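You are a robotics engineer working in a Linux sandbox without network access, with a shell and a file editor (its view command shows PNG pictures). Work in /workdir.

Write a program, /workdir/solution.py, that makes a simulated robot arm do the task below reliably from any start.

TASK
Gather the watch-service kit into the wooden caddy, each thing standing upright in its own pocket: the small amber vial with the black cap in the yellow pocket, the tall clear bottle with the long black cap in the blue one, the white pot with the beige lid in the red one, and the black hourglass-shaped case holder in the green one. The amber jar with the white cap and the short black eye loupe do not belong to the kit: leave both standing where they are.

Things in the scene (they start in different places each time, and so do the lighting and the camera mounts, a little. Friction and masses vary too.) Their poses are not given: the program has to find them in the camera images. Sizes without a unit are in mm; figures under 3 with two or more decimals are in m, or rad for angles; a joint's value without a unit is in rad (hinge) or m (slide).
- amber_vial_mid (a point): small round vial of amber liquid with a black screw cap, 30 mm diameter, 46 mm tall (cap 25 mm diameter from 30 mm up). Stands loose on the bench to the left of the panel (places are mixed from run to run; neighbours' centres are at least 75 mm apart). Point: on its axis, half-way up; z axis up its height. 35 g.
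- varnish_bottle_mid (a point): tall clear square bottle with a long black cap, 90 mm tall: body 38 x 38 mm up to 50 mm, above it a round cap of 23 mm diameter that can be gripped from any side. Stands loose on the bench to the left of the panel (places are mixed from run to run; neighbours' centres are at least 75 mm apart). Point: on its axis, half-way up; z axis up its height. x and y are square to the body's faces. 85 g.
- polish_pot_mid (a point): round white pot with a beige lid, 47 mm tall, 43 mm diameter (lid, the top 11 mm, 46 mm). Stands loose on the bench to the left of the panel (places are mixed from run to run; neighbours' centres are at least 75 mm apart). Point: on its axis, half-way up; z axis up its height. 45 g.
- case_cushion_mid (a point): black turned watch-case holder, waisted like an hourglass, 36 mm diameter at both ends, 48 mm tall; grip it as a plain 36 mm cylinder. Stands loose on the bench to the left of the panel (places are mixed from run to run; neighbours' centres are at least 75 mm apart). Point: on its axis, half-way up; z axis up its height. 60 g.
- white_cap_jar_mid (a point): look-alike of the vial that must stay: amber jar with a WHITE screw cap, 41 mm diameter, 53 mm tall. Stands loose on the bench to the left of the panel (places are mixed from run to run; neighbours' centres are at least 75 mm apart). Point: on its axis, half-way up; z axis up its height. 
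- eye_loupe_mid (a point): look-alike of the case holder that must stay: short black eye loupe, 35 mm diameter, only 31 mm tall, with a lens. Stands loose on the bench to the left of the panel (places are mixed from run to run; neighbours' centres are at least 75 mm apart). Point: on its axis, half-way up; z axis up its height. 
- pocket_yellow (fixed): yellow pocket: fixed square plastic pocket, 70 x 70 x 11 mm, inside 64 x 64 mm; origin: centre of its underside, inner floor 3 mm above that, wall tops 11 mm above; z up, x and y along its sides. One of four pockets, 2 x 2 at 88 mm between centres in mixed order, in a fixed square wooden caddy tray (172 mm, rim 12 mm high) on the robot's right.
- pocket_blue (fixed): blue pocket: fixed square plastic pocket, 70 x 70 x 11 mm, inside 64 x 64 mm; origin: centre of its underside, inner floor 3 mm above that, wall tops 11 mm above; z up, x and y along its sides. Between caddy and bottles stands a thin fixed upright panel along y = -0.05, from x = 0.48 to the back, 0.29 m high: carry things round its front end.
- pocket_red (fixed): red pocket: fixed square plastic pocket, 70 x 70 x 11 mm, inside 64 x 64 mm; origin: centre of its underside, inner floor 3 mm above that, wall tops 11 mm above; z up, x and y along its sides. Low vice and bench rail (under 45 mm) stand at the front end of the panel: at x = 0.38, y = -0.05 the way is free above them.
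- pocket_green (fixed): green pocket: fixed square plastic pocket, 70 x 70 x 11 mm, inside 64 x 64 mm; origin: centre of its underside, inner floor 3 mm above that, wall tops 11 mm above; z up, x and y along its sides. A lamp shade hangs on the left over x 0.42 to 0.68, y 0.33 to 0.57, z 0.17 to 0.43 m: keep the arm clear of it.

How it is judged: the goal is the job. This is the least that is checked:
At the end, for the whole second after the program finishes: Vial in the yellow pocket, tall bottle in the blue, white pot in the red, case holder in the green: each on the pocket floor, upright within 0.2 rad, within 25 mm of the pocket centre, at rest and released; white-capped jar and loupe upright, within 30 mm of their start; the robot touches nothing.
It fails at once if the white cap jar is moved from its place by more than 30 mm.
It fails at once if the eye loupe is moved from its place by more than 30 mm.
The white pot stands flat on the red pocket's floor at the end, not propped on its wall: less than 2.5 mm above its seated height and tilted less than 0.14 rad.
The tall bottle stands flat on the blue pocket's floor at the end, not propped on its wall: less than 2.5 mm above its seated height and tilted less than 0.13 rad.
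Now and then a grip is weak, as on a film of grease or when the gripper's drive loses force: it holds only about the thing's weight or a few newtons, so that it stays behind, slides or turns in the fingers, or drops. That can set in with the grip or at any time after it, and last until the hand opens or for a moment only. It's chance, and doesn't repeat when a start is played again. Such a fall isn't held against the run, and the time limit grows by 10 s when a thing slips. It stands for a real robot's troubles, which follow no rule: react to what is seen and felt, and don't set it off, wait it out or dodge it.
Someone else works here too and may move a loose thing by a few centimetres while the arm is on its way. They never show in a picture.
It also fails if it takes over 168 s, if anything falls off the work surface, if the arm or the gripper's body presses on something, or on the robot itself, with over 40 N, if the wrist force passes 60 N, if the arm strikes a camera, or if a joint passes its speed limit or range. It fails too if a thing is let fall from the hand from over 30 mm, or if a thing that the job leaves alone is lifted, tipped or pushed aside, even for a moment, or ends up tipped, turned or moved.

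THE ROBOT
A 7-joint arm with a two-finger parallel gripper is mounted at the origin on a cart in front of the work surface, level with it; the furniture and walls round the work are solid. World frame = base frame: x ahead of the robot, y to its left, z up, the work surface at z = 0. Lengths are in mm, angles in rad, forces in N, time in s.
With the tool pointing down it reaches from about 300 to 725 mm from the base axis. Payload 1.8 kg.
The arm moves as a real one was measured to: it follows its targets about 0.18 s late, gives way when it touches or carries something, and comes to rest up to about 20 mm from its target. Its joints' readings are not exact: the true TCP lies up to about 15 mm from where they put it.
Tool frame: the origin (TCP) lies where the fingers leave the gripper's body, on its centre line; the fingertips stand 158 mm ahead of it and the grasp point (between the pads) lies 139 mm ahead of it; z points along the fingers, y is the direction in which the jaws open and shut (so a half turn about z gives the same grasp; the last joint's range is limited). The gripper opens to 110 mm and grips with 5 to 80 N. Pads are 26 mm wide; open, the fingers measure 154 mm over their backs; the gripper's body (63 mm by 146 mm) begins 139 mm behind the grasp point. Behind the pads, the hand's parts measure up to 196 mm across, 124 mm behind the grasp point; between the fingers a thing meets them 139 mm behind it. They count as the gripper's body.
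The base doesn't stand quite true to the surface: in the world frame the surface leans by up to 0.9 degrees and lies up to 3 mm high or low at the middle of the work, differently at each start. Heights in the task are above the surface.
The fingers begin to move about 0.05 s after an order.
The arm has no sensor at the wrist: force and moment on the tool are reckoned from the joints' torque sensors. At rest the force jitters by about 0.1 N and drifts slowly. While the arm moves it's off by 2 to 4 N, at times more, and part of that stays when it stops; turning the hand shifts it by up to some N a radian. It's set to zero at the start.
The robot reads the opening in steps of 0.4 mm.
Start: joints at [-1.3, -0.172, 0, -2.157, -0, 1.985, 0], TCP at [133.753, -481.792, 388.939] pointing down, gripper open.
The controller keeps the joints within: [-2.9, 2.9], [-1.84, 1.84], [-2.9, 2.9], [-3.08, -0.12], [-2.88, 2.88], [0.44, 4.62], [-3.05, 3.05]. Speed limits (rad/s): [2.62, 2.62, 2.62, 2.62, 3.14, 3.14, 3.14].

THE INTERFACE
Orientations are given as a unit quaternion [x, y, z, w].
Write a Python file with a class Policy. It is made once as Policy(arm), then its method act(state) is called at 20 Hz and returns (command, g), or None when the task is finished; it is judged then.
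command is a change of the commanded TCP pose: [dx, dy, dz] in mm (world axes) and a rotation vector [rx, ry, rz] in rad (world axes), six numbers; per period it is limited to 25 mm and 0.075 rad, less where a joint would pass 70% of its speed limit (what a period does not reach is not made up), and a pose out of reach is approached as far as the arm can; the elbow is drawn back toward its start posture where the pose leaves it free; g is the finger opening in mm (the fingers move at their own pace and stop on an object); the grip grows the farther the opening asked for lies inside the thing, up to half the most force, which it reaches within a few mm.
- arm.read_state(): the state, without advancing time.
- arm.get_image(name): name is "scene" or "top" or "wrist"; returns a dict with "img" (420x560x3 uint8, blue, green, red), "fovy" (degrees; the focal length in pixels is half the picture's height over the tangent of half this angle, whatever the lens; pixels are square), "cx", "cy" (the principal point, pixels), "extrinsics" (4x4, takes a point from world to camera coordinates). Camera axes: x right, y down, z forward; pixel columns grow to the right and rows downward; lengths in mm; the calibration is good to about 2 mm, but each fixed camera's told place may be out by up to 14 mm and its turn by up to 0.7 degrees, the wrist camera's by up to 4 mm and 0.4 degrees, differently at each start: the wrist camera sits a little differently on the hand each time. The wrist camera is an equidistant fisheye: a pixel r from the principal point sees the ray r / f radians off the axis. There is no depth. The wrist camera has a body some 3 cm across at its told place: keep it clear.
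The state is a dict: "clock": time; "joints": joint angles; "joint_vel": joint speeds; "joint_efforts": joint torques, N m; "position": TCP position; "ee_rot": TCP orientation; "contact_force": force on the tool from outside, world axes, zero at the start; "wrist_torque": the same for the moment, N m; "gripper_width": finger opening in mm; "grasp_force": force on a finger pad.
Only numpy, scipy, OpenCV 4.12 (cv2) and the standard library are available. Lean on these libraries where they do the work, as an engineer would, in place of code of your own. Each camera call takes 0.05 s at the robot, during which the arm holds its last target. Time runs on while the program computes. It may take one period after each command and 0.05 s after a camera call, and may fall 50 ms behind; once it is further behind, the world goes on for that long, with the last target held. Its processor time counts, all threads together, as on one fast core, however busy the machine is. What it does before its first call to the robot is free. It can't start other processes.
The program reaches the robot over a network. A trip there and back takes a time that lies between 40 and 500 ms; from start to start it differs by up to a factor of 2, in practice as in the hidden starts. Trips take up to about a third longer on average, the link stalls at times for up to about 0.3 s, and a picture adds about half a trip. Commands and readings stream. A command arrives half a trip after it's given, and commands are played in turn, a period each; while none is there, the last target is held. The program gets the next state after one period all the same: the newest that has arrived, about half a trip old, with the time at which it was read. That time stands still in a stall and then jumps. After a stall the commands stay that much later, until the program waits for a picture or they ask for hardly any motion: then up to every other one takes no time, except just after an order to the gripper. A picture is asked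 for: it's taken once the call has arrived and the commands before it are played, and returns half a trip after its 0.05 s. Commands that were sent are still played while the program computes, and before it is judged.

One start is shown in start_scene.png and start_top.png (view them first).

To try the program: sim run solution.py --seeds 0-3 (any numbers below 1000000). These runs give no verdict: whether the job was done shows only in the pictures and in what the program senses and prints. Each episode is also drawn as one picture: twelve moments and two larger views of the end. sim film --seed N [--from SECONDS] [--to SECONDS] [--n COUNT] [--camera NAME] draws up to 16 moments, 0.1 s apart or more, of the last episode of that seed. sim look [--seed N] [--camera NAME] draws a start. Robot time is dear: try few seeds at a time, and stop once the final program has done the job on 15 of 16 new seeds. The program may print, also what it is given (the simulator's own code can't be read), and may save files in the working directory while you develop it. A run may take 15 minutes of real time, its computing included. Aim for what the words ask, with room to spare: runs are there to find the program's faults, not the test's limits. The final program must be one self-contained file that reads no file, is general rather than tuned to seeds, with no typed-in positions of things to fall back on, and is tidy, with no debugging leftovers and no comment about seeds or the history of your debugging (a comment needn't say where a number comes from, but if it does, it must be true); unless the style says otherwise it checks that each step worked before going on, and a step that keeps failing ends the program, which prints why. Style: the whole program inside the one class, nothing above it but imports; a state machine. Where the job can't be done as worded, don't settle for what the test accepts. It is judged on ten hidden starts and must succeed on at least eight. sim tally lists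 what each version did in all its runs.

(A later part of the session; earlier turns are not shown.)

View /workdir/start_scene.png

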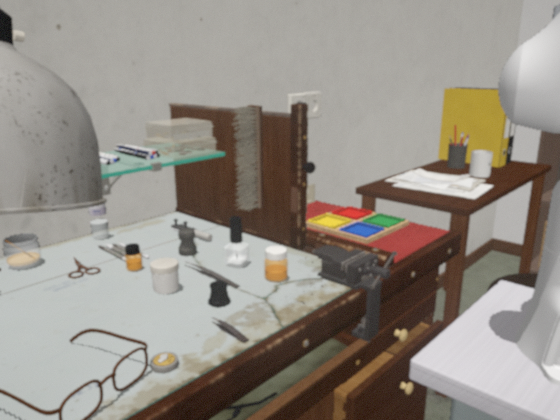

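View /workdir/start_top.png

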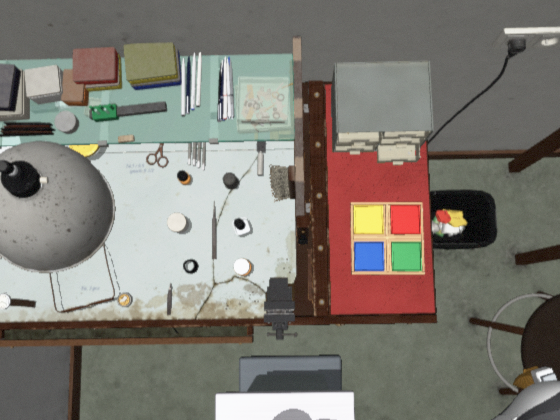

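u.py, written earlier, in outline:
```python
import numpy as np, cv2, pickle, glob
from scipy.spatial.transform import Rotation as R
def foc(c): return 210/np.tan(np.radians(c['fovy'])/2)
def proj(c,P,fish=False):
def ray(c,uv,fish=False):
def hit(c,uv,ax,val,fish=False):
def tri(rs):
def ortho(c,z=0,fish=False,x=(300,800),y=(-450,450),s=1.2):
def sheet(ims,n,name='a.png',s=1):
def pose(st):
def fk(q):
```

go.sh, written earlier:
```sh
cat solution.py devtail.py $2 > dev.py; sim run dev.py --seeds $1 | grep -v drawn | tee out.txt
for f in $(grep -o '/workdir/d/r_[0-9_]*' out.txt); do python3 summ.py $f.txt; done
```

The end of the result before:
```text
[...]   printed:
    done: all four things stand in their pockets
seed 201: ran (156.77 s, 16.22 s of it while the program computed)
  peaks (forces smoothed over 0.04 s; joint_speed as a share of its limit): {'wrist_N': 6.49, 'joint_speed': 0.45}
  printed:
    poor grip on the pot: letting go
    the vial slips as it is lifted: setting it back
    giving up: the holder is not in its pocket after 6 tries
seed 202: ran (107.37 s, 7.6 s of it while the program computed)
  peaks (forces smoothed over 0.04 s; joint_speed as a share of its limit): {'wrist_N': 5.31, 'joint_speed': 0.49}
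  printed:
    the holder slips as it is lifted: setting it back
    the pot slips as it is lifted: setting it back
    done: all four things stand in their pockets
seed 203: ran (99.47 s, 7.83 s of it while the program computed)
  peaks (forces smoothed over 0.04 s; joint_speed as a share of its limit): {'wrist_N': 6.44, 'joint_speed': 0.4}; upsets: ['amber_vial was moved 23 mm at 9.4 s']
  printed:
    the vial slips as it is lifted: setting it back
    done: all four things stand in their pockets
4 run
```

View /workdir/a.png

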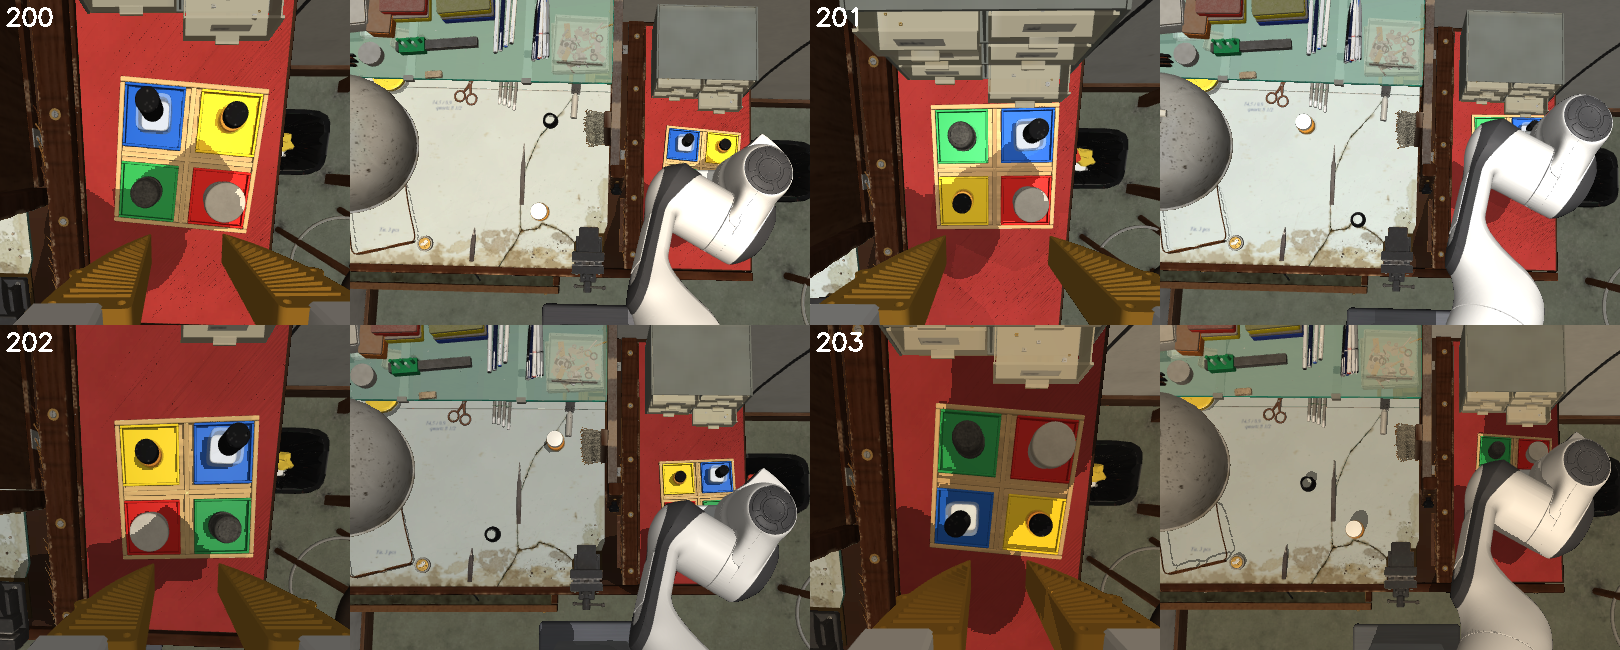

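```bash
cd /workdir; bash go.sh 201-202 | cut -c1-400; for f in $(grep -o '/workdir/d/r_[0-9_]*' out.txt); do grep -B3 "== state_withdraw" $f.txt | cut -c1-150; done; t=$(grep -o 'r_[0-9_]*' out.txt | head -1); grep -E "track holder|== .*holder" d/$t.txt | tail -50 | head -30; python3 -c "
from u import *
rec,log=load('${t: -4}');k=[r['shot']['img'] for r in rec if r['thing']=='holder' and r['state'] in('release','search','approach','inspect','descend')][3:9]+[rec[-1]['shot']['img']];sheet(k[-6:],3)"
```

View /workdir/a.png

```text
seed 201: ran (133.52 s, 13.31 s of it while the program computed)
  peaks (forces smoothed over 0.04 s; joint_speed as a share of its limit): {'wrist_N': 5.9, 'joint_speed': 0.46}
  printed:
    /workdir/d/r_1799221089_2733
    poor grip on the holder: letting go
    poor grip on the holder: letting go
    done: all four things stand in their pockets
    cali surv surv |8 appr desc grip with appr desc grip with appr desc grip carr lowe rele sear |45 appr desc grip carr lowe rele |64 appr desc grip carr lowe rele |85 appr desc grip carr lowe rele |103 insp |107 appr sear |112 insp |116 appr sear |121 insp |125 appr sear |130 insp
seed 202: ran (87.23 s, 6.57 s of it while the program computed)
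  peaks (forces smoothed over 0.04 s; joint_speed as a share of its limit): {'wrist_N': 7.41, 'joint_speed': 0.48}
  printed:
    /workdir/d/r_1799221089_2734
    done: all four things stand in their pockets
    cali surv surv |7 appr desc grip carr lowe rele |26 appr desc grip carr lowe rele |44 appr desc grip carr lowe rele |63 appr desc grip carr lowe rele |83 insp
2 run
2733.txt
  touch [('h', 'T', 5, -2, 0), ('p', 'T', 2, -1, 0), ('v', 'T', 5, 2, -2), ('b', 'T', 1, -1, 3)]
  seat [('h', 0, -6), ('p', 0, -2), ('v', 3, 3), ('b', -5, 3), ('b', -3, 0), ('v', 0, 3), ('p', 0, -2), ('h', 2, -1), ('b', -3, -1), ('v', 0, 3), ('p', 0, -1), ('h', 2, -1), ('b', -2, -1), ('v', 0, 4), ('p', 0, -1), ('h', 2, -1), ('b', -2, -1), ('v', 0, 3), ('p', 0, -1), ('h', 1, -2)]
  heldq [0.83, 0.55, 0.6, 0.58, 0.75, 0.75, 0.76, 0.75, 0.52, 0.47, 0.51, 0.45, 0.47, 0.45, 0.44]
  room [68, 30, 62, 58, 58, 11, 47, 35, 20, 25, 27, 26, 5, 39, 117, 63, 61, 61, 102, 63, 61, 61, 102, 63, 61, 61] q3max 0.44
  q {'holder': [0.98, 1.0, 0.97, 1.0, 0.99, 0.98, 1.01, 0.99, 0.97, 0.34, 0.37, 0.45, 0.09, 0.36, 0.43, 0.1, 0.37, 0.45], 'pot': [0.95, 0.95, 0.91, 0.89], 'vial': [0.83, 0.88, 0.85, 0.88], 'bottle': [0.94, 0.88, 0.84, 0.82, 0.84, 1.01]}
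   44.51 lost [(array([ 645.5 , -217.29,   17.75]), array([0., 0., 1.]), np.float32(0.8840784)), (array([563.62, -99.54,  16.75]), array([-0.99,  0.16,  0.  ]), np.float32(0.3408858)), (array([574.08, -9
   98.65 turned (array([-2.9 , 34.97,  0.06]), np.float32(0.4496859), np.float64(0.0))
   99.57 turned (array([-2.9 , 34.97,  0.06]), np.float32(0.4355522), np.float64(0.0))
   112.07 lost [(array([ 645.39, -216.91,   20.25]), array([0., 0., 1.]), np.float32(0.7745985)), (array([749.3 , -93.42,  11.25]), array([0.99, 0.16, 0.  ]), np.float32(0.36493862)), (array([756.67, -92
   120.95 lost [(array([ 645.37, -216.94,   20.42]), array([0., 0., 1.]), np.float32(0.80594397)), (array([ 569.21, -103.91,   31.42]), array([1.  , 0.02, 0.  ]), np.float32(0.31863523)), (array([749.39,
   129.90 lost [(array([ 645.38, -217.07,   19.17]), array([0., 0., 1.]), np.float32(0.81627023)), (array([755.96, -93.51,  11.17]), array([-1.  , -0.08, -0.  ]), np.float32(0.39385116)), (array([ 695.98
2734.txt
  touch [('h', 'T', 4, 0, 1), ('p', 'T', 4, -1, 1), ('b', 'T', 7, 1, -2), ('v', 'T', 6, -2, -5)]
  seat [('h', 2, 0), ('p', 0, 0), ('b', 4, 1), ('v', 3, -1), ('b', 6, 0), ('v', 4, 0), ('p', 1, -1), ('h', 1, -1)]
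  heldq [0.7, 0.71, 0.71, 0.69, 0.94, 0.78, 0.84, 0.84, 0.57, 0.62, 0.59, 0.66, 0.68, 0.7, 0.69]
  room [84, 24, 42, 20, 28, 18, 23, 22, 28, 20, 69] q3max 0.48
  q {'holder': [0.91, 0.91, 0.9, 0.96], 'pot': [1.0, 1.0, 0.91, 0.99], 'bottle': [0.96, 0.92, 0.94, 0.86], 'vial': [0.94, 0.92, 0.82, 0.83, 0.86]}
13.87 pic 7 pose [549.68  74.22  35.93  -0.75   0.32] err [-0.31 -0.37  1.93] F [ 0.72 -1.08  1.61] q [ 0.12  0.2   0.09 -2.35 -0.6   2.65  1.47]
13.87 track holder [549.28  75.1   27.81] 0.97 4.00
13.87 == state_grip holder 61.99 0.00
15.78 == state_withdraw holder 31.75 2.98
--
21.95 pic 10 pose [551.12  72.72  37.29  -0.75   0.32] err [-1.89 -0.32  1.83] F [1.31 0.16 0.95] q [ 0.26  0.2  -0.05 -2.36 -0.55  2.66  1.43]
21.95 track holder [550.61  73.57  28.16] 0.98 3.00
21.95 == state_grip holder 61.99 0.00
24.00 == state_withdraw holder 31.37 4.50
42.08 track holder [ 646.79 -213.1    20.83] 0.34 -7.00
42.08 track holder [ 646.75 -213.13   20.83] 0.34 -7.00
42.08 == state_search holder 61.99 0.00
44.51 == state_choose holder 89.96 0.00
64.10 track holder [ 644.98 -215.22   21.75] 0.22 -6.00
64.10 track holder [ 645.01 -215.25   21.75] 0.22 -6.00
84.54 track holder [ 646.31 -212.77   15.75] 0.87 -12.00
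103.22 track holder [ 645.42 -217.5    26.77] 0.75 1.00
105.38 track holder [ 646.04 -215.64   17.95] 0.35 -8.00
105.38 track holder [ 646.11 -215.69   18.95] 0.35 -7.00
107.26 track holder [ 645.06 -218.02   20.95] 0.19 -5.00
107.26 track holder [ 645.08 -218.     20.95] 0.19 -5.00
107.26 == state_approach holder 49.14 0.00
109.63 track holder [ 647.77 -213.92   13.95] 0.37 -12.00
109.63 track holder [ 647.74 -213.96   13.95] 0.37 -12.00
109.63 track holder [ 647.77 -213.92   13.95] 0.37 -12.00
109.63 == state_search holder 61.99 0.00
112.07 == state_choose holder 89.96 0.00
112.07 == state_inspect holder 89.96 0.00
114.25 track holder [ 645.81 -215.9    19.25] 0.45 -7.00
114.25 track holder [ 645.84 -215.93   19.25] 0.45 -7.00
114.25 track holder [ 645.81 -215.9    19.25] 0.45 -7.00
116.13 track holder [ 643.68 -220.04   14.25] 0.09 -12.00
116.13 track holder [ 643.07 -220.08   18.25] 0.09 -8.00
116.13 track holder [ 643.68 -220.04   14.25] 0.09 -12.00
116.13 == state_choose holder 89.96 0.00
116.13 == state_approach holder 89.96 0.00
118.55 track holder [ 647.75 -213.73   14.25] 0.36 -12.00
118.55 track holder [ 647.63 -213.48   15.25] 0.36 -11.00
118.55 track holder [ 647.75 -213.73   14.25] 0.36 -12.00
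```

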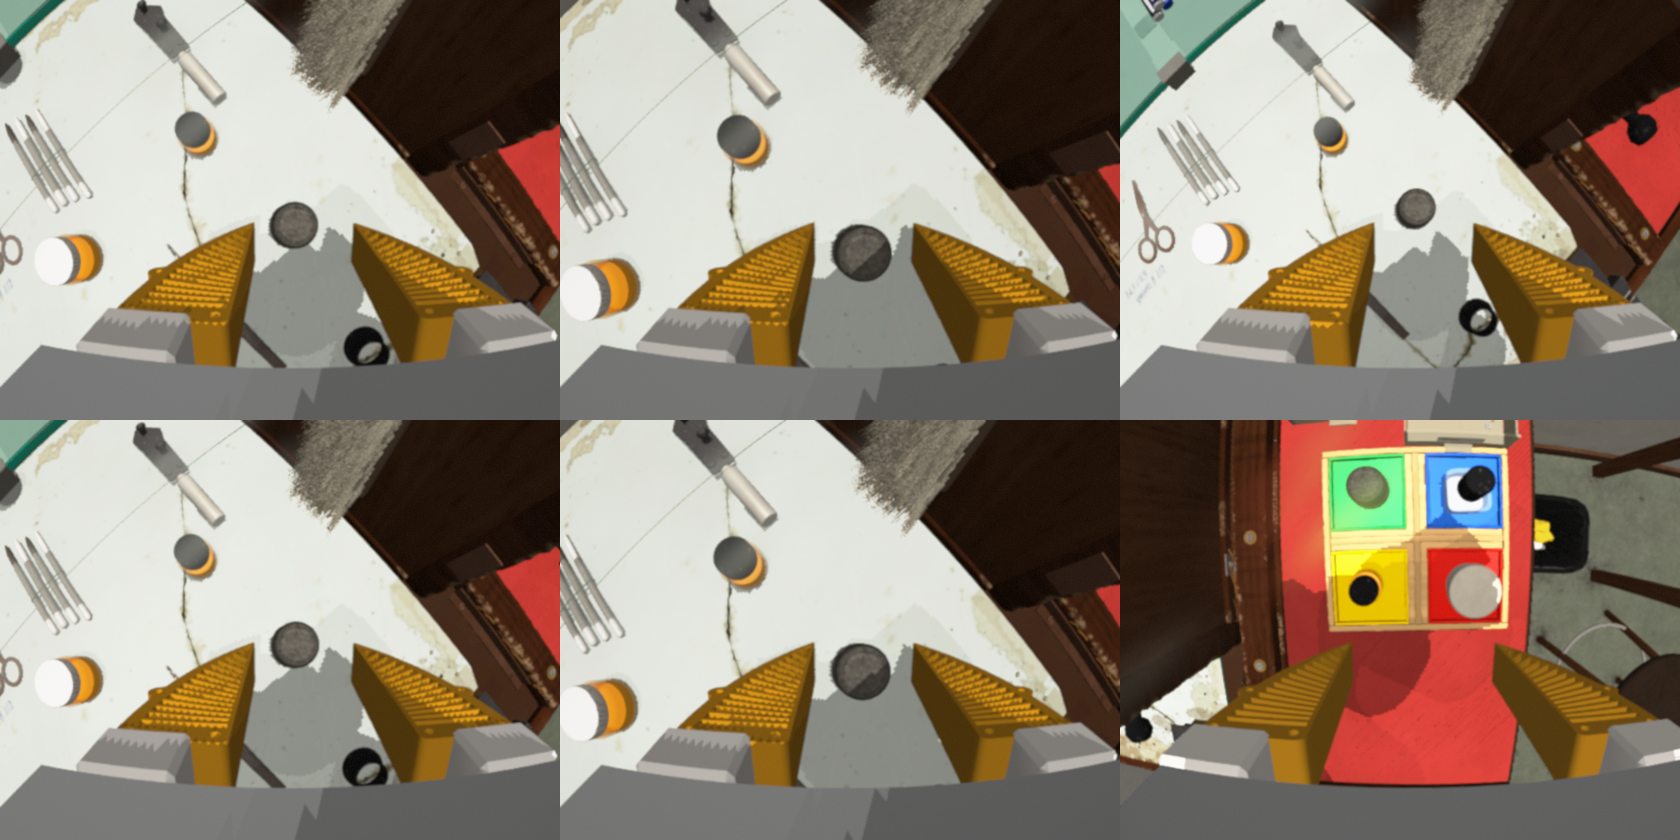

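```bash
cd /workdir && cat src.py | sed -n 1,520p
```

```bash
cd /workdir && sed -n 520,950p src.py
```

```bash
cd /workdir && sed -n 950,1400p src.py; cat t6.py t8.py u.py go.sh
```

```text
import itertools
from types import SimpleNamespace

import cv2
import numpy as np
from scipy import ndimage, signal
from scipy.interpolate import BSpline
from scipy.optimize import linear_sum_assignment
from scipy.spatial.transform import Rotation


class Policy:
    """Gathers the watch-service kit into the caddy.

    A state machine: each state_* method yields one command per period for as long
    as it lasts and returns the name of the next state. Units are mm, rad, N, s.
    A hand pose is (x, y, z, yaw, lean): the grasp point, the turn about the
    vertical, and the tilt about the jaw axis (positive: fingers point ahead).
    """

    # profile: (height, radius) knots as the camera sees them; seams: heights of rims
    # that show inside the outline; shades: (lower shade, height of the change, upper
    # shade); radius: the room it takes; grip: its width between the pads; tips: how
    # far above its foot the fingertips end in a grasp.
    KINDS = {
        "bottle": dict(profile=[(0, 19), (46, 19), (50, 11.1), (88, 10.7), (90, 10.2)],
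                       seams=[50], shades=("pale", 50, "dark"),
                       radius=25, pocket="blue", grip=23, tips=60),
        "vial": dict(profile=[(0, 12.4), (3, 13.4), (28, 12.8), (30, 12.5), (44, 11.3), (46, 9.5)],
                     seams=[30], shades=("amber", 30, "dark"),
                     radius=15, pocket="yellow", grip=30, tips=13),
        "pot": dict(profile=[(0, 20), (35.9, 20.7), (36, 21.5), (45, 21.7), (47, 21.5)],
                    seams=[47], shades=("pale", 36, "beige"),
                    radius=23, pocket="red", grip=46, tips=15),
        "holder": dict(profile=[(0, 17.1), (10, 17.6), (28, 11.5), (39, 16.2), (45, 15), (48, 13.4)],
                       seams=[], shades=("dark", 24, "dark"),
                       radius=18, pocket="green", grip=36, tips=14),
        "jar": dict(profile=[(0, 17.6), (37, 19), (40, 18.2), (53, 17.9)],
                    seams=[40, 53], shades=("amber", 40, "pale"), radius=21, pocket=None),
        "loupe": dict(profile=[(0, 16.7), (4, 17.5), (14, 13), (30.9, 13.4), (31, 11.8)],
                      seams=[31], shades=("dark", 31, "dark"), radius=18, pocket=None),
    }
    SHADES = ("dark", "amber", "pale", "beige")
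    POCKET_HUES = {"yellow": (22, 38), "green": (50, 85), "blue": (95, 125)}
    POCKET_FLOOR = 9.0      # above the caddy's fitted height
    VIEW_STEP = np.radians(3)

    # Keep-out boxes (low corner, high corner) round the fixed furniture.
    FURNITURE = {
        "panel": ((480, -65, -50), (900, -38, 292)),
        "knob": ((470, -78, 165), (500, -45, 200)),
        "brush": ((562, -50, 60), (630, 10, 285)),
        "shelf": ((708, -50, 150), (900, 600, 180)),
        "boxes": ((718, -50, 150), (900, 100, 220)),
        "lamp": ((420, 330, 170), (680, 570, 430)),
        "vice": ((250, -40, -50), (410, 32, 45)),
        "rail": ((300, -122, -50), (900, -76, 30)),
        "cabinet": ((695, -385, -50), (900, -120, 235)),
        "drawer": ((670, -350, -50), (700, -235, 60)),
    }
    GRID_ORIGIN = np.array([0.0, -650.0, -20.0])
    GRID_SHAPE = (200, 290, 140)
    GRID_STEP = 4.0
    # Areas searched in the pictures: (x range, y range).
    BENCH_AREA = ((360, 690), (10, 330))
    CADDY_AREA = ((350, 680), (-400, -90))

    START_TCP = (133.753, -481.792, 388.939)
    START_YAW = -1.3
    GRASP_DEPTH = 139.0
    # Modified Denavit-Hartenberg links: length, offset, twist in quarter turns.
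    LINKS = ((0, 333, 0), (0, 0, -1), (0, 316, 1), (82.5, 0, 1), (-82.5, 384, -1), (0, 0, 1),
             (88, 190.5, 1))
    JOINT_RANGE = np.array([(-2.9, -1.84, -2.9, -3.08, -2.88, 0.44, -3.05),
                            (2.9, 1.84, 2.9, -0.12, 2.88, 4.62, 3.05)])
    JOINT_SPEED = np.array([2.62] * 4 + [3.14] * 3)
    ELBOW_PULL = 0.7    # 1/s, with which the controller draws joint 3 back to zero
    HOUSING_RADIUS = 55.0
    SAG = np.array([1.0, 0.0, 8.0])
    CREEP_DRIFT = np.array([2.5, 0.0, 0.0])     # of the hand as it sets a thing down
    UP = np.array([0.0, 0.0, 1.0])
    PERIOD = 0.05
    SHUT = 2.0          # opening asked for in a grip
    LYING_TIPS = 13.0   # fingertip height from which to feel down beside a fallen thing
    JAW_PLAY = 26.0     # opening beyond a thing's width
    BENCH_VIEW = (400, 170, 245, 0, 0.3)
    WAY_ROUND = ((405, 80), (390, -50), (405, -180))       # past the panel's front end
    SEARCH_SPOTS = ((450, 150), (590, 170), (400, -50), (420, -240), (570, -240))
    YAWS = np.linspace(-1.65, 1.65, 23)
    POSE_SCALE = np.array([1, 1, 1, 260, 520])      # mm that a unit of each counts for
    ACCELERATION = 550.0
    MAX_TRIES = 6

    def __init__(self, arm):
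        cv2.setNumThreads(1)
        self.arm = arm
        self.rng = np.random.default_rng(0)
        self.things = [self.make_thing(name, kind) for name, kind in self.KINDS.items()]
        self.free_space = self.make_free_space()
        self.pose = np.array([*self.START_TCP, self.START_YAW, 0.0])
        self.pose[2] -= self.GRASP_DEPTH
        self.sent = (np.array(self.START_TCP), self.axes(self.pose))
        self.trim = np.zeros(3)     # added to targets to cancel sag and friction
        self.opening = 110.0
        self.sensed = None
        self.mount = None           # told transform from hand to wrist camera
        self.mount_shift = np.zeros(3)
        self.mount_fits = []
        self.fixed_views = []
        self.caddy = None           # x, y, z, yaw
        self.pockets = {}           # colour -> place in the caddy
        self.floor = 0.0            # height of the bench as the arm reads it
        self.thing = None           # the thing being worked on
        self.grasp = None           # hand pose chosen to take it
        self.span = 0.0             # its width between the pads in that pose
        self.needs_room = False     # it has fallen where it cannot be stood up
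        self.held = None            # how it sits in the hand
        self.last_held_at = None
        self.trouble = None         # why the last move stopped short
        self.state = "calibrate"
        self.steps = self.run_states()

    def act(self, state):
        self.sensed = state
        command = next(self.steps, None)
        return None if command is None else (command, float(self.opening))

    def run_states(self):
        while self.state != "end":
            outcome = getattr(self, "state_" + self.state)()
            self.state = outcome if isinstance(outcome, str) else (yield from outcome)

    # ------------------------------------------------------------------ states

    def state_calibrate(self):
        """Takes the fixed cameras' pictures while the arm is out of their way."""
        hand = np.eye(4)
        hand[:3, :3] = Rotation.from_quat(self.sensed["ee_rot"]).as_matrix()
        hand[:3, 3] = self.sensed_hand()
        shot = self.arm.get_image("wrist")
        self.mount = shot["extrinsics"] @ hand
        self.fit_mount(self.make_view(shot, True))
        for _ in range(3):
            self.fixed_views = [self.make_view(self.arm.get_image(name), False)
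                                for name in ("top", "scene")]
            if self.find_pockets(self.fixed_views[0]):
                return "survey_caddy"
            yield from self.wait(0.5)
        return self.give_up("the top camera does not show the caddy's pockets")

    def state_survey_caddy(self):
        for rise in (0, 40, -40):
            view = yield from self.travel(self.viewpoint(self.caddy[:3], 150 + rise))
            if view is None:
                return "blocked"
            self.fit_mount(view)
            if self.fit_caddy(view, reach=50, steady=0):
                self.floor = self.caddy[2] / 2 + 2
                return "survey_bench"
        return self.give_up("the wrist camera does not show the caddy")

    def state_survey_bench(self):
        for shift in ((0, 0, 0), (-25, 20, 10), (20, -20, 30)):
            view = yield from self.travel(self.shifted(self.BENCH_VIEW, shift))
            if view is None:
                return "blocked"
            self.fit_mount(view)
            if self.identify(view):
                return "choose"
        return self.give_up("could not tell the six things on the bench apart")

    def state_choose(self):
        """The thing nearest the panel's front end first: it clears the way for the others."""
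        waiting = [t for t in self.things if t.pocket and not t.placed]
        if not waiting:
            return "inspect"
        self.thing = min(waiting, key=lambda t: t.centre[0] + 1.1 * t.centre[1])
        return "approach"

    def state_approach(self):
        """Closes in by stages, looking again each time, since things may have been moved."""
        thing = self.thing
        thing.tries += 1
        if thing.tries > self.MAX_TRIES:
            return self.give_up(f"the {thing.name} is not in its pocket after {self.MAX_TRIES} tries")
        for _ in range(4):
            turn = self.choose_grasp(thing)
            if turn is None:
                return self.give_up(f"there is no room to take hold of the {thing.name}")
            self.span = thing.height if self.endwise(thing, turn[0]) else thing.grip
            self.opening = self.open_for(self.span)
            before = self.layout()
            above = self.top_of(thing) + 40 - self.grasp_pose(thing, *turn)[2]
            view = yield from self.travel(self.backed_off(self.grasp_pose(thing, *turn), above + 45))
            if view is None:
                return "blocked"
            if thing not in self.update_things(view):
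                thing.hidden = True
                return "search"
            if self.moved_since(before):
                continue
            if not (yield from self.move(self.backed_off(self.grasp_pose(thing, *turn), above))):
                break
            if thing not in self.update_things((yield from self.look())):
                return "search"
            if not self.moved_since(before):
                self.grasp = self.grasp_pose(thing, *turn)
                return "descend"
        return "withdraw"

    def state_descend(self):
        """Goes down round the thing and centres it between the pads."""
        free = self.sensed["contact_force"][2]
        for attempt in range(4):
            if not (yield from self.move(self.grasp, 80)):
                break
            view = yield from self.look()
            if self.sensed["contact_force"][2] - free > 6 or not self.track(view, self.thing, 14):
                break
            self.grasp = self.grasp_pose(self.thing, *self.grasp[3:])
            error = abs((self.grasp[:3] - view.hand) @ view.hand_axes)
            if np.all(error - 0.5 * attempt < (4.5, 3.5, 4.5)):
                return "grip"
        return "withdraw"

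    def state_grip(self):
        """Shuts the jaws, lifts a little and checks that the thing came along."""
        thing = self.thing
        if not self.standing(thing):
            yield from self.touch_down(self.grasp[2] - self.LYING_TIPS + 1)
        axes = Rotation.from_quat(self.sensed["ee_rot"]).as_matrix()
        offset, axis = (thing.centre - self.sensed_hand()) @ axes, thing.axis @ axes
        yield from self.set_jaws(self.SHUT)
        if not -4 < self.span - self.sensed["gripper_width"] < 14 or not self.grip_firm():
            print(f"poor grip on the {thing.name}: letting go")
            return "withdraw"
        twist = np.angle(thing.twist) / 4 - self.pose[3] if self.standing(thing) else 0.0
        self.held = SimpleNamespace(offset=offset * (1, 0, 1), twist=twist, axis=axis,
                                    level=np.arctan2(axis[0], -axis[2]), bad_yaws=[])
        self.last_held_at = thing.centre
        yield from self.rise(self.shifted(self.pose, (0, 0, 17)))
        view = yield from self.look()
        if self.hand_empty():
            return "dropped"
        if self.grip_firm() and (self.needs_room or self.fit_held(view) < 7):
            return "lay_in_open" if self.needs_room else "carry"
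        print(f"the {thing.name} slips as it is lifted: setting it back")
        yield from self.touch_down(self.pose[2] - 18)
        return "withdraw"

    def state_set_aside(self):
        """The grip has weakened over the bench: stands the thing on a free spot to regrip it."""
        thing = self.thing
        print(f"the grip on the {thing.name} is weak: setting it down")
        spots = self.grid(((420, 661), (80, 261)), 15, self.floor).reshape(-1, 3)
        poses = np.array([self.place_pose(yaw, 0, spot) for spot in spots for yaw in self.YAWS[::2]])
        detour = np.linalg.norm((poses - self.pose) * self.POSE_SCALE, axis=1)
        return (yield from self.put_down(poses[(self.approach_cost(poses) + detour / 40).argmin()]))

    def state_lay_in_open(self):
        """Lays a fallen thing crosswise in front of the caddy, where the hand can lean freely."""
        spot = (max(self.caddy[0] - 150, 375), self.caddy[1])
        height = self.surface_at(spot) + self.lying_height(self.thing)
        poses = np.array([(*spot, height, yaw, self.pose[4]) for yaw in self.YAWS])
        poses[:, :3] -= self.axes(poses) @ self.held.offset
        ahead, leftward, _ = (self.axes(poses) @ self.held.axis).T
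        cost = self.approach_cost(poses) + 200 * (ahead - 0.15) ** 2 + 8 * leftward
        return (yield from self.put_down(poses[cost.argmin()]))

    def state_withdraw(self):
        """Opens the hand and backs away for another try."""
        yield from self.let_go()
        return "approach"

    def state_carry(self):
        """Takes the thing to its pocket and centres it there, just above the walls."""
        view = yield from self.travel(self.place_pose(self.choose_place(), 38))
        rise, free = 18, self.sensed["contact_force"][2]
        for attempt in range(8):
            if self.hand_empty():
                return "dropped"
            if view is None:
                return "set_aside" if self.trouble == "weak" else "blocked"
            self.fit_caddy(view)
            self.fit_held(view)
            if self.sensed["contact_force"][2] - free > 4.5:    # it hangs lower than it looks
                rise, self.trim = rise + 12, self.SAG
            target = self.place_pose(self.pose[3], rise)
            error = target - self.pose
            if abs(error[4]) > 0.2:
                view = yield from self.travel(self.place_pose(self.choose_place(), 38))
                free = self.sensed["contact_force"][2]
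            elif np.hypot(*error[:2]) > 2 + 0.6 * attempt or abs(error[2]) > 8:
                yield from self.move(target)
                view = yield from self.look()
            else:
                return "lower"
        return self.give_up(f"cannot centre the {self.thing.name} over its pocket")

    def state_lower(self):
        """Feels for the pocket's floor; if the arm is held up short of it, tries another yaw."""
        floor = self.place_pose(self.pose[3], 0)[2]
        landed = yield from self.touch_down(floor - 14)
        if landed or self.sensed_hand()[2] < floor - 10:    # in a weak grip it slides unfelt
            return "release"
        self.held.bad_yaws.append(self.pose[3])
        if len(self.held.bad_yaws) > 2:
            return self.give_up(f"cannot lower the {self.thing.name} to its pocket's floor")
        print(f"the arm is held up before the {self.thing.name} lands: turning the hand")
        yield from self.rise(self.shifted(self.pose, (0, 0, 35)))
        yield from self.look()
        return "carry"

    def state_release(self):
        thing = self.thing
        thing.centre, thing.axis = self.pocket_centre(thing) + self.UP * thing.height / 2, self.UP
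        thing.twist = 0.0
        yield from self.let_go()
        view = yield from self.look()
        self.fit_caddy(view)
        if thing not in self.update_things(view):
            return "search"
        thing.placed = self.seated(thing)
        return "choose" if thing.placed else "approach"

    def state_dropped(self):
        print(f"the {self.thing.name} slipped out of the hand")
        self.thing.centre, self.thing.twist, self.held = self.last_held_at, 0.0, None
        yield from self.wait(0.5)
        yield from self.rise(self.shifted(self.pose, (0, 0, 30)))
        return "search"

    def state_search(self):
        """Looks for a lost thing, standing or lying: where it last was, then all round."""
        thing = self.thing
        spots = [thing.centre] + sorted(self.SEARCH_SPOTS, key=lambda s: abs(s[1] - thing.centre[1]))
        self.opening = 90.0
        for spot in spots:
            view = yield from self.travel(self.viewpoint(spot, 150))
            if view is None:
                return "blocked"
            if self.find_lost(view, thing, spot):
                thing.placed = self.seated(thing)
                return "choose" if thing.placed else "approach"
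        return self.give_up(f"cannot find the {thing.name}")

    def state_inspect(self):
        """Last look at the whole caddy."""
        kit = [t for t in self.things if t.pocket]
        seen = []
        for height in (140, 180):
            view = yield from self.travel(self.viewpoint(self.caddy[:3], height))
            if view is None:
                return "blocked"
            self.fit_caddy(view)
            seen += self.update_things(view)
            if all(t in seen for t in kit):
                break
        for thing in kit:
            thing.placed = thing in seen and self.seated(thing)
        if not all(t.placed for t in kit):
            return "choose"
        print("done: all four things stand in their pockets")
        return "end"

    def state_blocked(self):
        return self.give_up("the arm finds no clear way")

    @staticmethod
    def give_up(reason):
        print("giving up:", reason)
        return "end"

    # ------------------------------------------------------------------ moving and feeling

    def command(self):
        """The change that takes the commanded TCP to the present hand pose plus trim."""
        turn = Rotation.from_matrix(self.axes(self.pose) @ self.sent[1].T).as_rotvec()
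        turn *= min(1, 0.06 / (np.linalg.norm(turn * (2, 2, 1)) + 1e-9))
        axes = Rotation.from_rotvec(turn).as_matrix() @ self.sent[1]
        tcp = self.pose[:3] + self.trim - self.GRASP_DEPTH * axes[:, 2]
        change = np.r_[tcp - self.sent[0], turn]
        self.sent = (tcp, axes)
        return change

    def wait(self, seconds):
        for _ in range(round(seconds / self.PERIOD)):
            yield self.command()

    def look(self, rebase=False):
        """Wrist picture at rest; what the arm fell short of its target goes into the trim.

        With `rebase`, a shortfall too large for friction is put down to commands that
        the controller cut short, and the record of what was sent is corrected.
        """
        yield from self.wait(0.35)
        shot = self.arm.get_image("wrist")
        self.sensed = self.arm.read_state()
        view = self.make_view(shot, True)
        self.trim = self.trim + self.pose[:3] - view.hand
        self.pose = np.r_[view.hand, self.pose[3:]]
        askew = Rotation.from_matrix(view.hand_axes @ self.sent[1].T).magnitude() > 0.06
        if rebase and (askew or np.linalg.norm(self.trim - self.SAG) > 14):
            self.note("REBASE", askew, self.trim)
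            axes = view.hand_axes if askew else self.sent[1]
            self.trim = self.SAG
            self.sent = (view.hand + self.trim - self.GRASP_DEPTH * axes[:, 2], axes)
        return view

    def sensed_hand(self):
        ahead = Rotation.from_quat(self.sensed["ee_rot"]).apply((0, 0, self.GRASP_DEPTH))
        return self.sensed["position"] + ahead

    def hand_empty(self):
        return self.sensed["gripper_width"] < self.SHUT + 6

    def grip_firm(self):
        return not self.hand_empty() and self.sensed["grasp_force"] > 28

    def grip_trouble(self):
        """Whether the load is lost, or held weakly while there is still bench below it."""
        if not self.held:
            return None
        if self.hand_empty():
            return "lost"
        self.last_held_at = self.sensed_hand()
        over_bench = self.state == "carry" and self.pose[1] > 20
        return "weak" if over_bench and not self.grip_firm() else None

    def set_jaws(self, opening):
        """Runs the jaws gently to an opening and waits until they are there or pressing."""
        self.opening = self.sensed["gripper_width"]
        shutting = opening < self.opening
        for _ in range(round(2 / self.PERIOD)):
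            self.opening += np.clip(opening - self.opening, -4, 5)
            yield self.command()
            there = abs(self.sensed["gripper_width"] - opening) < (3 if shutting else 14)
            if abs(self.opening - opening) < 0.1 and (there or shutting and self.grip_firm()):
                return

    def let_go(self):
        self.held = None
        yield from self.set_jaws(self.open_for(self.span))
        yield from self.rise(self.backed_off(self.pose, np.clip(200 - self.pose[2], 5, 75)))

    def put_down(self, pose):
        """Sets the load down with the hand at `pose`, to be taken again; gives the next state."""
        view = yield from self.travel(self.shifted(pose, (0, 0, 22)))
        if self.hand_empty():
            return "dropped"
        if view is None:
            return "blocked"
        yield from self.touch_down(pose[2] - 10)
        axes = self.axes(pose)
        self.thing.centre = np.r_[self.sensed_hand()[:2], pose[2]] + axes @ self.held.offset
        axis = axes @ self.held.axis
        self.thing.axis = self.UP if axis[2] > 0.7 else axis
        self.thing.twist, self.thing.hidden = 0.0, False
        return "withdraw"

    def touch_down(self, lowest):
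        """Creeps down until the hand lands or stalls, then eases off; tells whether it landed."""
        free = self.sensed["contact_force"][2]
        landed = False
        while not landed and lowest < self.sensed_hand()[2] < self.pose[2] + 25:
            self.pose[2] -= 0.8
            yield self.command()
            landed = self.sensed["contact_force"][2] - free > 4.5
        eased = np.r_[self.pose[:2], max(self.pose[2], self.sensed_hand()[2] - 3), self.pose[3:]]
        for self.pose in np.linspace(self.pose, eased, 4)[1:]:
            yield self.command()
        yield from self.wait(0.25)
        return landed

    def pace(self, path, speed):
        """One pose per period, slowed until no joint hurries and the elbow keeps its posture."""
        strides = np.diff(path, axis=0) * self.POSE_SCALE
        lengths = np.linalg.norm(strides, axis=1) + 1e-6
        bends = np.linalg.norm(np.diff(strides / lengths[:, None], axis=0), axis=1) / lengths[1:]
        limit = np.r_[0, np.minimum(speed ** 2, self.ACCELERATION / (bends + 1e-9)), 0]
        along = np.r_[0, np.cumsum(lengths)]
        speeds = np.sqrt((limit + 2 * self.ACCELERATION * abs(along - along[:, None])).min(1))
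        times = np.r_[0, np.cumsum(2 * lengths / (speeds[1:] + speeds[:-1]))]
        for slowing in (1, 1.25, 1.6, 2.2, 3):
            ticks = np.linspace(0, times[-1], int(slowing * times[-1] / self.PERIOD) + 2)
            poses = np.stack([np.interp(ticks, times, column) for column in path.T], 1)
            joints = self.predict_joints(poses[None], np.full((1, len(ticks)), self.PERIOD))[0]
            haste = (abs(np.diff(joints, axis=0)) / self.JOINT_SPEED).max() / self.PERIOD
            swing = abs(joints[:, 2])
            if haste < 0.5 and swing.max() < max(0.65 + 0.15 * slowing, swing[0] + 0.1):
                break
        self.note("pace", slowing, haste, abs(joints[:, 2]).max(), joints[-1])
        return poses

    def follow(self, path, speed, trim, ease=300):
        """Runs along a path, taking on `trim` over the first `ease` mm.

        Stops and returns False if the hand bumps or strays, or if its grip fails.
        """
        poses = self.pace(path, speed)
        along = np.r_[0, np.cumsum(np.linalg.norm(np.diff(poses[:, :3], axis=0), axis=1) + 1e-6)]
        first_trim, force = self.trim, self.sensed["contact_force"]
        stray = 30 + np.linalg.norm(poses[0, :3] - self.sensed_hand())
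        for k in range(1, len(poses)):
            self.pose = poses[k].copy()
            self.trim = first_trim + (trim - first_trim) * min(along[k] / min(ease, along[-1]), 1)
            yield self.command()
            self.trouble = self.grip_trouble()
            if self.trouble:
                return False
            apart = np.linalg.norm(poses[:k + 1, :3] - self.sensed_hand(), axis=1)
            push = np.linalg.norm(self.sensed["contact_force"] - force)
            if push > 10 + min(along[k] / 40, 8) or apart.min() > stray:
                self.trouble = "bump"
                print("the hand is pushed or off its path: backing up")
                back = np.searchsorted(along, along[apart.argmin()] - 15, "right") - 1
                for pose in poses[max(back, 0):k][::-1]:
                    self.pose = pose.copy()
                    yield self.command()
                yield from self.look(rebase=True)
```

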